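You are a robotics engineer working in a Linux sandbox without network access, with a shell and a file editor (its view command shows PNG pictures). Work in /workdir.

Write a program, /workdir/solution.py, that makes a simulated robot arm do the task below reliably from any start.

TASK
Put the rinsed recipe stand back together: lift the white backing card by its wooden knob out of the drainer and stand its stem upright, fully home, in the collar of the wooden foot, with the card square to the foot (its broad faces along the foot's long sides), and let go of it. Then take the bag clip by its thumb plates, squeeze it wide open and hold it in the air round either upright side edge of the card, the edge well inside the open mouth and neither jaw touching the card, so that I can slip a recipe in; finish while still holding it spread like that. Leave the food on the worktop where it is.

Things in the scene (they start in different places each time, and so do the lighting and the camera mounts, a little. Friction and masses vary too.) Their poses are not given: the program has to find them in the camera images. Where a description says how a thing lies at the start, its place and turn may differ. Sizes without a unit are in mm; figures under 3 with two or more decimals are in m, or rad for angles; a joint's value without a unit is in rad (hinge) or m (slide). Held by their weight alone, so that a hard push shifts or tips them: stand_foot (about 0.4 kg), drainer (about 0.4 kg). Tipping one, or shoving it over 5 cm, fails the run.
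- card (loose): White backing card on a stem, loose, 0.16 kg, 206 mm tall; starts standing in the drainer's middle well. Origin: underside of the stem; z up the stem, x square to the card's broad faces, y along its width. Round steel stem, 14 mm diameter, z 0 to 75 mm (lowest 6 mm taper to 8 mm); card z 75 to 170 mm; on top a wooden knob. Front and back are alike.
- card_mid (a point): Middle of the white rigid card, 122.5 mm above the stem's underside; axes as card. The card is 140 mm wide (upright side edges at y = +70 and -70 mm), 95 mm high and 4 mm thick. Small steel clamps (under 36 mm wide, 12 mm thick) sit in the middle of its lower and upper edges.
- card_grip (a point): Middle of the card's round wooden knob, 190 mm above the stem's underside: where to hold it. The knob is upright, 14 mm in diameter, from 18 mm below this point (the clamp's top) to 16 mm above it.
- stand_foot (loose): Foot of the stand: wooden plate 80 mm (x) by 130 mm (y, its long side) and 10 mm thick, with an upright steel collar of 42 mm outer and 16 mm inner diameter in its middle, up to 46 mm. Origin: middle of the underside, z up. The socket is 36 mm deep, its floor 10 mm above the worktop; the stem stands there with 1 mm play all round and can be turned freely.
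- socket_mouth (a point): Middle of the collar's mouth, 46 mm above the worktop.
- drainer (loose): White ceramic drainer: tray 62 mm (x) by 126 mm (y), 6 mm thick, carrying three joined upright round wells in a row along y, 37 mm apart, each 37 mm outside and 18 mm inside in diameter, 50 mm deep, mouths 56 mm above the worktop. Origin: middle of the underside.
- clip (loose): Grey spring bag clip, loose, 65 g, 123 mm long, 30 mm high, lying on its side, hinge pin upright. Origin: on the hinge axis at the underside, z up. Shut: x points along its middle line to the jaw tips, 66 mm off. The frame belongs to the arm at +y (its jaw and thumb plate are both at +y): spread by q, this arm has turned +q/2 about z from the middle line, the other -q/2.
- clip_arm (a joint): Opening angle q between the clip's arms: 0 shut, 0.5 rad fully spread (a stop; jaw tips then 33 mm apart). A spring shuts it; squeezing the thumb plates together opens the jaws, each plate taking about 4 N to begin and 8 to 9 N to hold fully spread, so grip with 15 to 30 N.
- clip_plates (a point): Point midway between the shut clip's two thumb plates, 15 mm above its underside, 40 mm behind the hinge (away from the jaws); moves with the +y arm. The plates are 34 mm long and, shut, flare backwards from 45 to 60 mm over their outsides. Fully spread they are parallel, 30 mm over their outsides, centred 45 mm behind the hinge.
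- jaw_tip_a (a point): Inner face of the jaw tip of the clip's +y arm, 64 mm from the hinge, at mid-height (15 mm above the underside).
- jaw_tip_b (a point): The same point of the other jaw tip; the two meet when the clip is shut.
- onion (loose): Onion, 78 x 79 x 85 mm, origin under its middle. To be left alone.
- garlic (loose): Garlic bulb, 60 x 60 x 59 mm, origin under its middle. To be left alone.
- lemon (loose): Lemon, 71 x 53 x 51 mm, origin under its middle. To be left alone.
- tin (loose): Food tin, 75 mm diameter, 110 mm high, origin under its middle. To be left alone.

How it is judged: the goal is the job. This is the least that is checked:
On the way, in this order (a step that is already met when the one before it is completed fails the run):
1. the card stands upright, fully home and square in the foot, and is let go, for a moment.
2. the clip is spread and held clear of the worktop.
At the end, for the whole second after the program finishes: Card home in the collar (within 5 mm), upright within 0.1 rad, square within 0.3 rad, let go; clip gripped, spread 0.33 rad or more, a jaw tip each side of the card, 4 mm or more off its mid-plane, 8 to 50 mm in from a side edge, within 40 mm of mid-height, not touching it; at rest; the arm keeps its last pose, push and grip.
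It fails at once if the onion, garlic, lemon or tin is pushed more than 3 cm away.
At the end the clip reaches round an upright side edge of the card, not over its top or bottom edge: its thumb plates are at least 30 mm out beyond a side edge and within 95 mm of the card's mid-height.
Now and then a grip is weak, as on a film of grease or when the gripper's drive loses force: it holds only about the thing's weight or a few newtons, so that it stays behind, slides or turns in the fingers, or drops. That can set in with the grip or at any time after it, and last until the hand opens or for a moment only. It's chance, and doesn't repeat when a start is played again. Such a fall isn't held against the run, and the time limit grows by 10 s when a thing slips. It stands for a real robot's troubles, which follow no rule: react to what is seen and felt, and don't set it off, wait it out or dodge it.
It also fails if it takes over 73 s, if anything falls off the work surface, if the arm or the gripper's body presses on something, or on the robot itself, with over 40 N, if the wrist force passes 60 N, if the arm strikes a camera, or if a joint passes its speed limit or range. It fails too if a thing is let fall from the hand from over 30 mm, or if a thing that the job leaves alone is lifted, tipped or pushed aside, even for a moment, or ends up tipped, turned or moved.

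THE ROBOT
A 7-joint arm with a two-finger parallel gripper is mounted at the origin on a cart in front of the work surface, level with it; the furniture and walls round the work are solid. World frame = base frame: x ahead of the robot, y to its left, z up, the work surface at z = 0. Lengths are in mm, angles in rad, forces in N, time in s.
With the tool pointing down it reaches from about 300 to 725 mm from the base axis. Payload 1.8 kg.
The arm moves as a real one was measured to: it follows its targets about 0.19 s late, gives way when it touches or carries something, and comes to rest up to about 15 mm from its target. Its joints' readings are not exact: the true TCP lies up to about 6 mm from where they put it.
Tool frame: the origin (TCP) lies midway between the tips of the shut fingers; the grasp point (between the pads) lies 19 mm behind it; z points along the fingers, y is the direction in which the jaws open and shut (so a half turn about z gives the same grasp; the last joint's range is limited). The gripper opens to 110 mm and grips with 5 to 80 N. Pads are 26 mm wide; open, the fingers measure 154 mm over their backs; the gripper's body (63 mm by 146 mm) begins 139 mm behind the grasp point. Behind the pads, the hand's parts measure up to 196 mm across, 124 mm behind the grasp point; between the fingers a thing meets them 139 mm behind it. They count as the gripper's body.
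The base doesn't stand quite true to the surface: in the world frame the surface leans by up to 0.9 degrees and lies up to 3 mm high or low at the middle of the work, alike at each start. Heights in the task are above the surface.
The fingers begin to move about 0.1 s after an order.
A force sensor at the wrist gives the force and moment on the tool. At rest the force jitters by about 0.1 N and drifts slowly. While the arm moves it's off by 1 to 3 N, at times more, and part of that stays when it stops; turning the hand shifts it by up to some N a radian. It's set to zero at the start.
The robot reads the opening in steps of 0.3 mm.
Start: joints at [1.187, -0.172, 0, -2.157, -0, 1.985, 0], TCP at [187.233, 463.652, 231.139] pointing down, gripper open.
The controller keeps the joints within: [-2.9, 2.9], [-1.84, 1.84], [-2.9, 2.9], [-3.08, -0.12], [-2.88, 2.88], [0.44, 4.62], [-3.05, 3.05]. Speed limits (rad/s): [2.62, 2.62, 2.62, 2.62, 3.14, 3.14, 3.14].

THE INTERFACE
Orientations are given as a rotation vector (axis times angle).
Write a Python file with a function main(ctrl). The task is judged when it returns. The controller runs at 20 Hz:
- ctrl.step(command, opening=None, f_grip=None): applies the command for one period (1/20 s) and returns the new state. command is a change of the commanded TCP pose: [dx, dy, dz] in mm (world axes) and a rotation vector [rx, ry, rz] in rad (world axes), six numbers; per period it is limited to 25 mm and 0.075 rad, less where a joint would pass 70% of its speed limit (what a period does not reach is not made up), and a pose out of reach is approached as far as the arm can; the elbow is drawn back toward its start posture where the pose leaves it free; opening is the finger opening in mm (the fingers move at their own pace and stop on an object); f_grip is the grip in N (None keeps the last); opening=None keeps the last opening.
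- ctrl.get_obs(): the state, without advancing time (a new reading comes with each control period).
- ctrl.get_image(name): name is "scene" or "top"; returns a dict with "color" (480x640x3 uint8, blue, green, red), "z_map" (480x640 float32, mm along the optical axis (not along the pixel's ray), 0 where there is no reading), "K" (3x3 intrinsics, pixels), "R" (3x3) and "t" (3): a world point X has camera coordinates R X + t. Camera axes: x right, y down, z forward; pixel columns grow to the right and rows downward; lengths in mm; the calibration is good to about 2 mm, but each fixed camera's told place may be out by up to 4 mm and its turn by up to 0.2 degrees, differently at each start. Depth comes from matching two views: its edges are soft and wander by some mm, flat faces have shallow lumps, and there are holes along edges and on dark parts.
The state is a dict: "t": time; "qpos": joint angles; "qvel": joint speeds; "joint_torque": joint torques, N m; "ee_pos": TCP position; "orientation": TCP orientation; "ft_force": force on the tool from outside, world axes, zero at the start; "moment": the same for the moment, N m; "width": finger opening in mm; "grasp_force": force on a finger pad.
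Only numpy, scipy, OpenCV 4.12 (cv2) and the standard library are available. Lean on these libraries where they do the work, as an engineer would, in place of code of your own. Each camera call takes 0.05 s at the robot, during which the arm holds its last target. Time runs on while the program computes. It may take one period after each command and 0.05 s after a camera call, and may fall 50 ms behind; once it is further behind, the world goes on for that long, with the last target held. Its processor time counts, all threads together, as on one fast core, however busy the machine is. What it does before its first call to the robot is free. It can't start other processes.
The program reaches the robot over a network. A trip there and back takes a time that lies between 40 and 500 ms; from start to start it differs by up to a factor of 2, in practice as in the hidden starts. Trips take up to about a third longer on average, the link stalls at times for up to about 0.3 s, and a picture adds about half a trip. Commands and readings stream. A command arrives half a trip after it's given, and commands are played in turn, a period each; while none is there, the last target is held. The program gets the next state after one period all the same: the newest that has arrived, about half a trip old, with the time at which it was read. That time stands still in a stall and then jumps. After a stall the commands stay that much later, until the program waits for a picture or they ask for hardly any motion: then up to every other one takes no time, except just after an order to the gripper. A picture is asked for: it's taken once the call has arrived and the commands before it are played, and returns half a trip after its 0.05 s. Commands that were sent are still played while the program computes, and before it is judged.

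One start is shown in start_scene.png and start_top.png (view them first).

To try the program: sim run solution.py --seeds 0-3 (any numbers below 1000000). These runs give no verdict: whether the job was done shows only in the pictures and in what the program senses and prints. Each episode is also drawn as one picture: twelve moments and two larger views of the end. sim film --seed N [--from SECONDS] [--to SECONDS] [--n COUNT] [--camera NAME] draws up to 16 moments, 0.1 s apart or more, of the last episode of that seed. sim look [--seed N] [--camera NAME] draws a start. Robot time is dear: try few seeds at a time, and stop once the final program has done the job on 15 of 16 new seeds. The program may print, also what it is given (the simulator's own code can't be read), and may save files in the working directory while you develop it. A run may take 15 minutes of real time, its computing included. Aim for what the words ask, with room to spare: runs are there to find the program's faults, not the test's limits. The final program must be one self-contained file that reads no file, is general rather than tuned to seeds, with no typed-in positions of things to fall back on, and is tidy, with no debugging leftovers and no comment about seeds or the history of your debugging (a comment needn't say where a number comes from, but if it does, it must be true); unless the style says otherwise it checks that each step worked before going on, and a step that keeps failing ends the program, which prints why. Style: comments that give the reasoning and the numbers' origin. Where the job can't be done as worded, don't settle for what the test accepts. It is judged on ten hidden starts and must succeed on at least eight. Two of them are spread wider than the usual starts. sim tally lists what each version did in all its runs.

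View /workdir/start_scene.png

View /workdir/start_top.png

```bash
cd /workdir; ls -la; sim --help; sim run --help; nproc; python3 -V; python3 -c "import numpy,scipy,cv2;print(numpy.__version__,scipy.__version__,cv2.__version__)"; pip list 2>/dev/null
```

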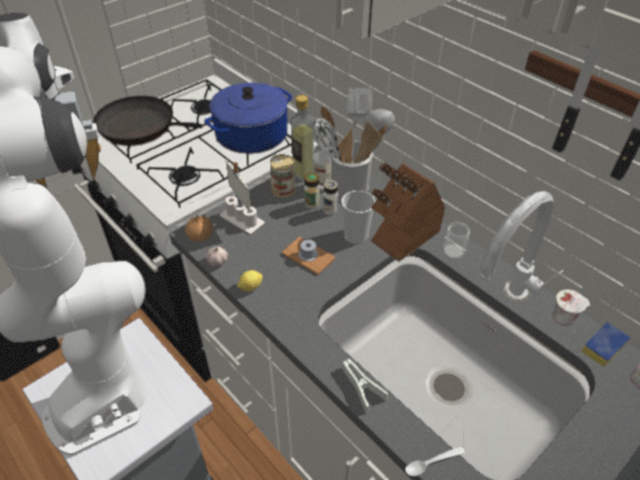

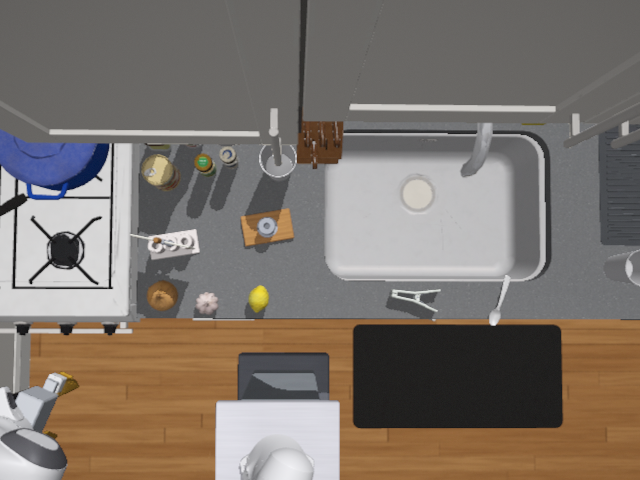

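```text
total 852
drwxr-xr-x  3 agent agent   4096 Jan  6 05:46 .
drwxr-xr-x 23 root  root    4096 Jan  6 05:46 ..
drwxr-xr-x  2 agent agent   4096 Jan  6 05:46 pics
-rw-r--r--  1 agent agent 509612 Jan  1  1970 start_scene.png
-rw-r--r--  1 agent agent 345046 Jan  1  1970 start_top.png
usage: sim [-h] {run,look,film,tally} ...

positional arguments:
  {run,look,film,tally}

options:
  -h, --help            show this help message and exit
usage: sim run [-h] [--seeds SEEDS] [--film] program

positional arguments:
  program

options:
  -h, --help     show this help message and exit
  --seeds SEEDS
  --film
4
Python 3.13.15
2.3.5 1.16.1 4.12.0
```

```bash
cd /workdir; sim look --help; sim film --help; for s in 1 2 3 4 5 6; do sim look --seed $s; done; ls pics; sim tally
```

```text
usage: sim look [-h] [--seed SEED] [--camera CAMERA]

options:
  -h, --help       show this help message and exit
  --seed SEED
  --camera CAMERA
usage: sim film [-h] [--seed SEED] [--from START] [--to STOP] [--n N]
                [--camera CAMERA]

options:
  -h, --help       show this help message and exit
  --seed SEED
  --from START
  --to STOP
  --n N
  --camera CAMERA
picture: /workdir/pics/look_1.png
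picture: /workdir/pics/look_2.png
picture: /workdir/pics/look_3.png
picture: /workdir/pics/look_4.png
picture: /workdir/pics/look_5.png
picture: /workdir/pics/look_6.png
look_1.png
look_2.png
look_3.png
look_4.png
look_5.png
look_6.png
no runs yet
```

```bash
cd /workdir; mkdir -p data; cat > cap.py <<'E'
import numpy as np, pickle, time, os
def main(ctrl):
    o=ctrl.get_obs(); print(o)
    d={'obs':o,'top':[],'scene':[]}
    for i in range(3):
        for n in ('top','scene'):
            d[n].append(ctrl.get_image(n)); print(n, ctrl.get_obs()['t'])
    k=len(os.listdir('/workdir/data'))
    pickle.dump(d,open('/workdir/data/c%02d_%d.pkl'%(k,os.getpid()),'wb'))
    for n in ('top','scene'):
        im=d[n][0]; print(im['K'],im['R'],-im['R'].T@im['t'])
E
time sim run cap.py --seeds 0-1; ls data; python3 -c "
import cv2;print(cv2.imread('pics/look_1.png').shape)"
```

View /workdir/pics/look_1.png

```text
seed 0: ran (2.07 s)
  peaks (forces smoothed over 0.04 s; joint_speed as a share of its limit): {'wrist_N': 0.05, 'joint_speed': 0.0}
  printed:
    {'t': 0.0, 'qpos': array([ 1.18696328e+00, -1.72923194e-01, -1.00736379e-03, -2.15615358e+00,
            2.29026559e-08,  1.98556020e+00,  1.68190851e-05]), 'qvel': array([-7.97053116e-04, -8.67490939e-05, -7.19149720e-04,  2.59572581e-04,
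            1.98485514e-04,  9.07551217e-04,  1.27924968e-05]), 'joint_torque': array([  0.26062151, -26.29443255,   0.22730234,  24.96681517,
             0.75876771,   2.59971835,  -0.03618729]), 'ee_pos': array([187.89983186, 463.9753453 , 232.0477311 ]), 'orientation': array([-2.60406228, -1.75481457, -0.00288123]), 'ft_force': array([0., 0., 0.]), 'moment': array([-0.00156379, -0.00101152, -0.00235219]), 'grasp_force': 0.0, 'width': 110.376}
    top 0.1083
    scene 0.2333
    top 0.3583
    scene 0.4917
    top 0.6167
    scene 0.75
    [[609.68948754   0.         308.96102261]
     [  0.         609.68948754 243.78813569]
     [  0.           0.           1.        ]] [[ 0.00409028 -0.99990705  0.01300657]
     [-0.99791882 -0.00491848 -0.06429492]
     [ 0.06435292 -0.01271651 -0.99784618]] [ 483.70522324  -19.45513476 1604.38252084]
    [[579.14189794   0.         322.59610608]
     [  0.         579.14189794 237.25995391]
     [  0.           0.           1.        ]] [[ 0.73760123 -0.67511062 -0.01304118]
     [-0.49606995 -0.52868281 -0.68877361]
     [ 0.45810373  0.5145096  -0.72485919]] [-106.58242194 -806.72590776 1177.349502  ]
seed 1: ran (2.23 s)
  peaks (forces smoothed over 0.04 s; joint_speed as a share of its limit): {'wrist_N': 0.05, 'joint_speed': 0.0}
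  printed:
    {'t': 0.0, 'qpos': array([ 1.18697413e+00, -1.72913244e-01, -1.02250530e-03, -2.15616439e+00,
            3.08996505e-06,  1.98558891e+00, -4.64122123e-06]), 'qvel': array([-0.0006821 ,  0.00020519,  0.00078063,  0.00093963,  0.00029716,
            0.00031086,  0.00023801]), 'joint_torque': array([  0.26582099, -26.2557435 ,   0.24590158,  25.01287017,
             0.79323143,   2.61457766,  -0.03679305]), 'ee_pos': array([187.90231169, 463.97907006, 232.04018042]), 'orientation': array([-2.60404071, -1.75483063, -0.00288687]), 'ft_force': array([0., 0., 0.]), 'moment': array([ 0.00232116, -0.00531071,  0.00157123]), 'grasp_force': 0.0, 'width': 110.376}
    top 0.125
    scene 0.275
    top 0.4333
    scene 0.5917
    top 0.7417
    scene 0.9
    [[609.68948754   0.         308.96102261]
     [  0.         609.68948754 243.78813569]
     [  0.           0.           1.        ]] [[-0.01941178 -0.99965966  0.01742814]
     [-0.99892137  0.01865612 -0.04252112]
     [ 0.04218151 -0.01823475 -0.99894355]] [ 485.96225882  -30.93314628 1601.62409261]
    [[579.14189794   0.         322.59610608]
     [  0.         579.14189794 237.25995391]
     [  0.           0.           1.        ]] [[ 0.7442039  -0.66791441  0.00713438]
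     [-0.47724648 -0.53917    -0.69392472]
     [ 0.46732896  0.51301662 -0.72001221]] [ -91.28809817 -788.87359371 1181.76871212]
2 run
c00_942.pkl
c01_941.pkl
(480, 640, 3)

real	0m10.236s
user	0m0.041s
sys	0m0.000s
```

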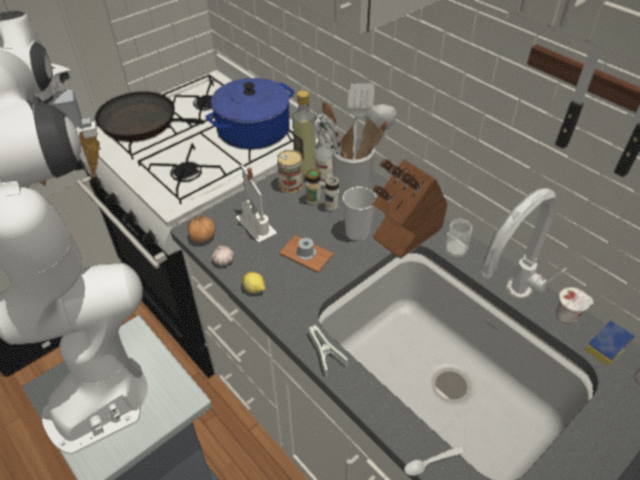

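```bash
cd /workdir; for s in $(seq 0 23); do sim look --seed $s --camera top >/dev/null; done; ls pics; python3 -c "
import cv2,glob,numpy as np
fs=sorted(glob.glob('pics/look_*top*.png')) or ['pics/look_%d.png'%i for i in range(24)]
ims=[cv2.imread(f)[110:350,100:520] for f in fs]
cv2.imwrite('m.png',np.vstack([np.hstack(ims[i:i+4]) for i in range(0,24,4)]))"
```

View /workdir/m.png

```text
look_1.png
look_10.png
look_11.png
look_12.png
look_13.png
look_14.png
look_15.png
look_16.png
look_17.png
look_18.png
look_19.png
look_2.png
look_20.png
look_21.png
look_22.png
look_23.png
look_24.png
look_25.png
look_26.png
look_27.png
look_28.png
look_29.png
look_3.png
look_30.png
look_4.png
look_5.png
look_6.png
look_7.png
look_8.png
look_9.png
[ WARN:0@0.010] global loadsave.cpp:275 findDecoder imread_('pics/look_0.png'): can't open/read file: check file path/integrity
Traceback (most recent call last):
  File "<string>", line 4, in <module>
    ims=[cv2.imread(f)[110:350,100:520] for f in fs]
         ~~~~~~~~~~~~~^^^^^^^^^^^^^^^^^
TypeError: 'NoneType' object is not subscriptable
```

```text
The path /workdir/m.png does not exist. Please provide a valid path.
```

```bash
cd /workdir; python3 -c "
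import cv2,glob,numpy as np
fs=['pics/look_%d.png'%i for i in range(7,31)]
ims=[cv2.imread(f)[110:350,100:520] for f in fs]
cv2.imwrite('m.png',np.vstack([np.hstack(ims[i:i+4]) for i in range(0,24,4)]))"
```

View /workdir/m.png

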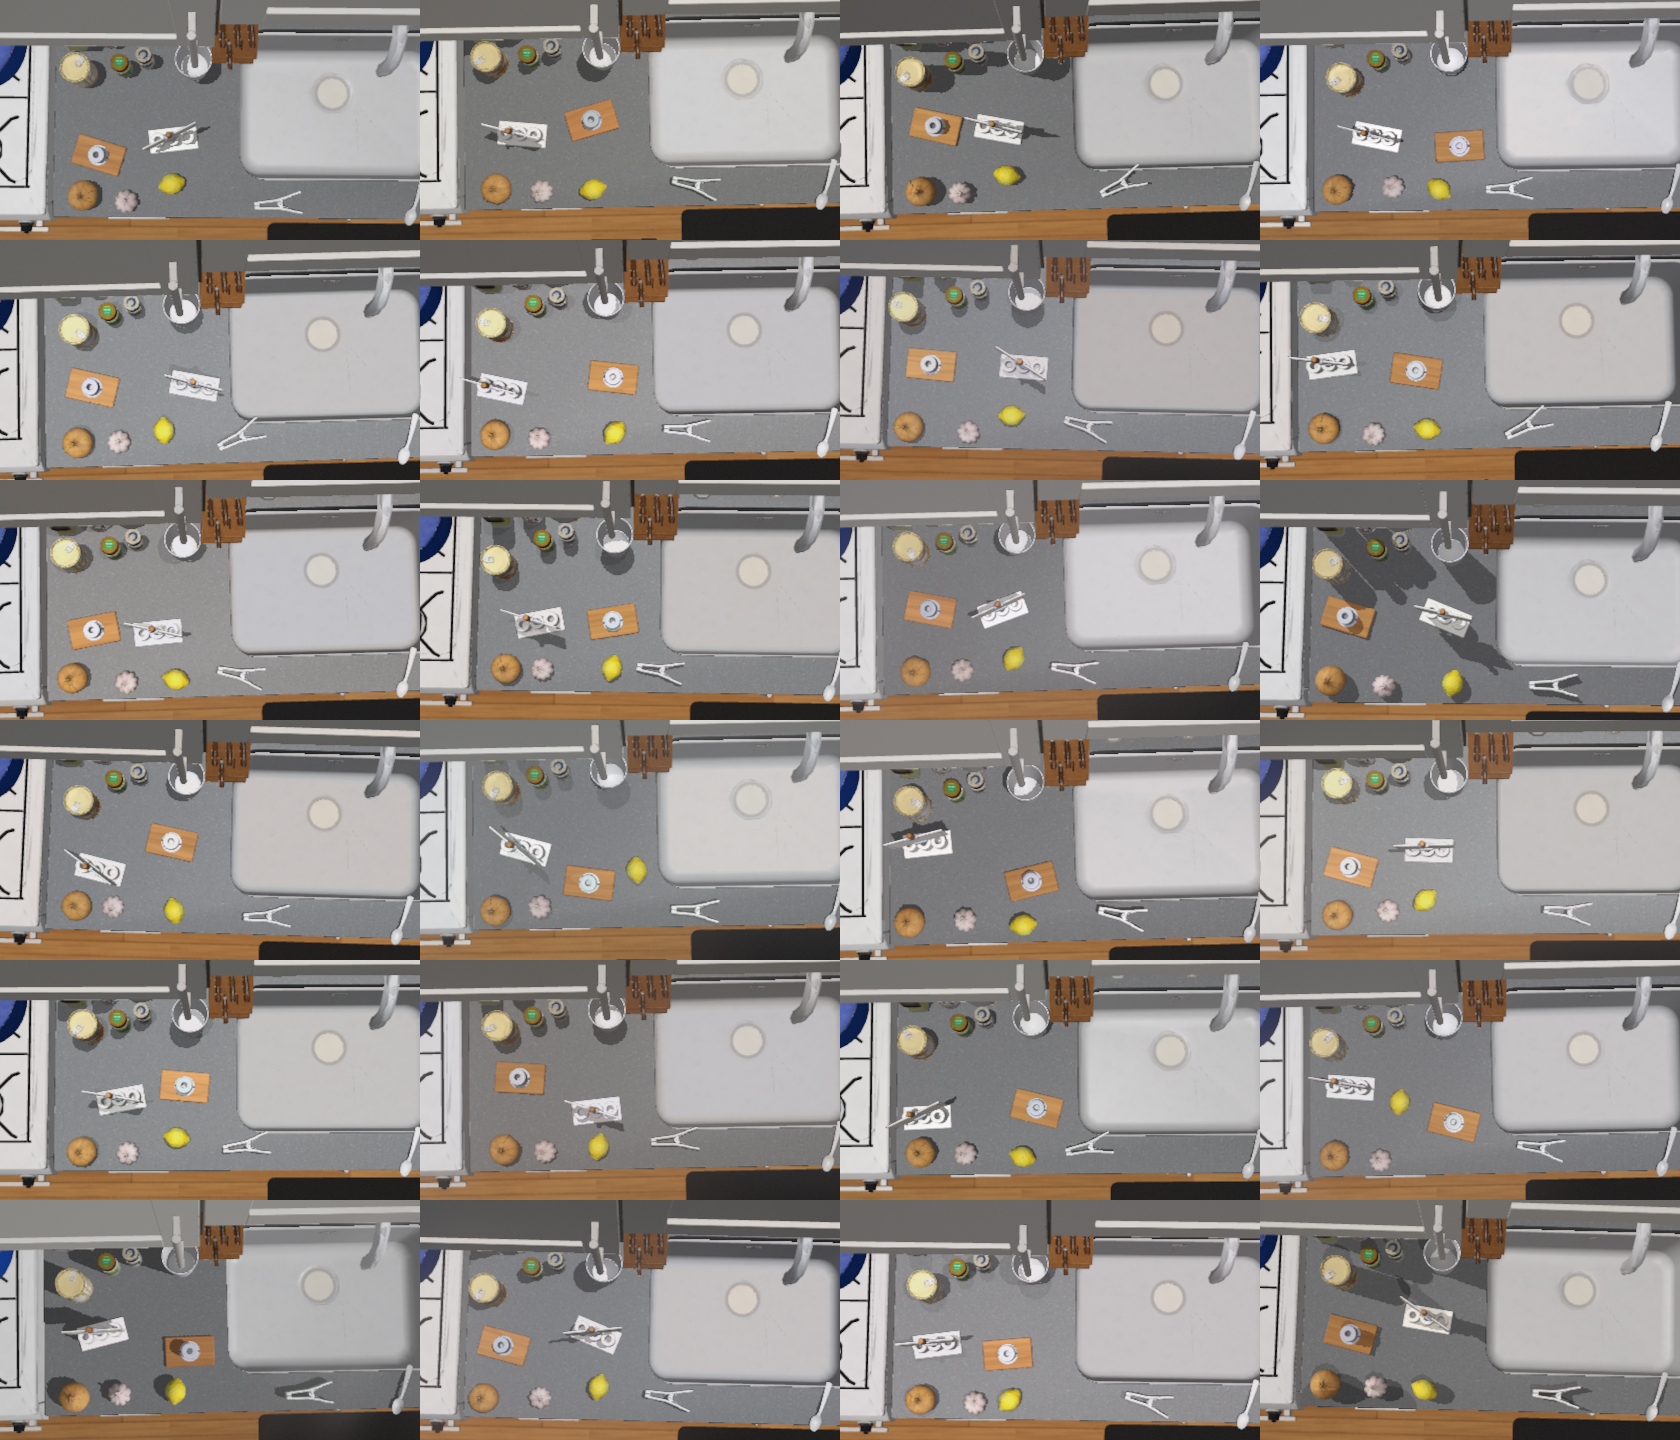

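```bash
cd /workdir; rm data/*; cat > cap.py <<'E'
import numpy as np, pickle, time, os
def main(ctrl):
    o=ctrl.get_obs()
    d={'obs':o,'top':[],'scene':[]}
    for i in range(2):
        for n in ('top','scene'):
            d[n].append(ctrl.get_image(n))
    pickle.dump(d,open('/workdir/data/new.pkl','wb'))
    print(ctrl.get_obs()['t'])
E
for s in $(seq 0 15); do sim run cap.py --seeds $s | tr '\n' ' ' | cut -c1-30,130-; mv data/new.pkl data/s$s.pkl; done
cat > v.py <<'E'
import pickle,numpy as np,cv2,sys
def cloud(im):
    z=im['z_map'];v,u=np.mgrid[:480,:640];K=im['K']
    P=np.stack([(u-K[0,2])/K[0,0]*z,(v-K[1,2])/K[1,1]*z,z],-1)
    return (P-im['t'])@im['R'],z>0
def hcol(P,ok,lo=-20,hi=220):
    h=cv2.applyColorMap(np.clip((P[...,2]-lo)/(hi-lo)*255,0,255).astype(np.uint8),cv2.COLORMAP_TURBO);h[~ok]=0;return h
if __name__=='__main__':
    d=pickle.load(open('data/s%s.pkl'%sys.argv[1],'rb'))
    rows=[]
    for n,sl in(('top',np.s_[130:330,120:460]),('scene',np.s_[160:360+40,120:460])):
        im=d[n][0];P,ok=cloud(im)
        rows.append(np.hstack([cv2.resize(x[sl],None,fx=3,fy=3,interpolation=cv2.INTER_NEAREST) for x in(im['color'],hcol(P,ok))]))
    cv2.imwrite('m.png',np.vstack(rows))
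E
python3 v.py 0
```

View /workdir/m.png

```text
seed 0: ran (1.82 s)   peaks ( 0.0}   printed:     0.4917 1 run 
seed 1: ran (1.92 s)   peaks ( 0.0}   printed:     0.5917 1 run 
seed 2: ran (1.81 s)   peaks ( 0.0}   printed:     0.4833 1 run 
seed 3: ran (1.87 s)   peaks ( 0.0}   printed:     0.5417 1 run 
seed 4: ran (1.77 s)   peaks ( 0.0}   printed:     0.45 1 run 
seed 5: ran (1.77 s)   peaks ( 0.0}   printed:     0.45 1 run 
seed 6: ran (1.76 s)   peaks ( 0.0}   printed:     0.4417 1 run 
seed 7: ran (1.89 s)   peaks ( 0.0}   printed:     0.5583 1 run 
seed 8: ran (1.77 s)   peaks ( 0.0}   printed:     0.45 1 run 
seed 9: ran (1.87 s)   peaks ( 0.0}   printed:     0.5417 1 run 
seed 10: ran (1.9 s)   peaks ( 0.0}   printed:     0.5667 1 run 
seed 11: ran (1.98 s)   peaks : 0.0}   printed:     0.6417 1 run 
seed 12: ran (1.92 s)   peaks : 0.0}   printed:     0.5833 1 run 
seed 13: ran (1.77 s)   peaks : 0.0}   printed:     0.45 1 run 
seed 14: ran (1.87 s)   peaks : 0.0}   printed:     0.5417 1 run 
seed 15: ran (1.99 s)   peaks : 0.0}   printed:     0.65 1 run
```

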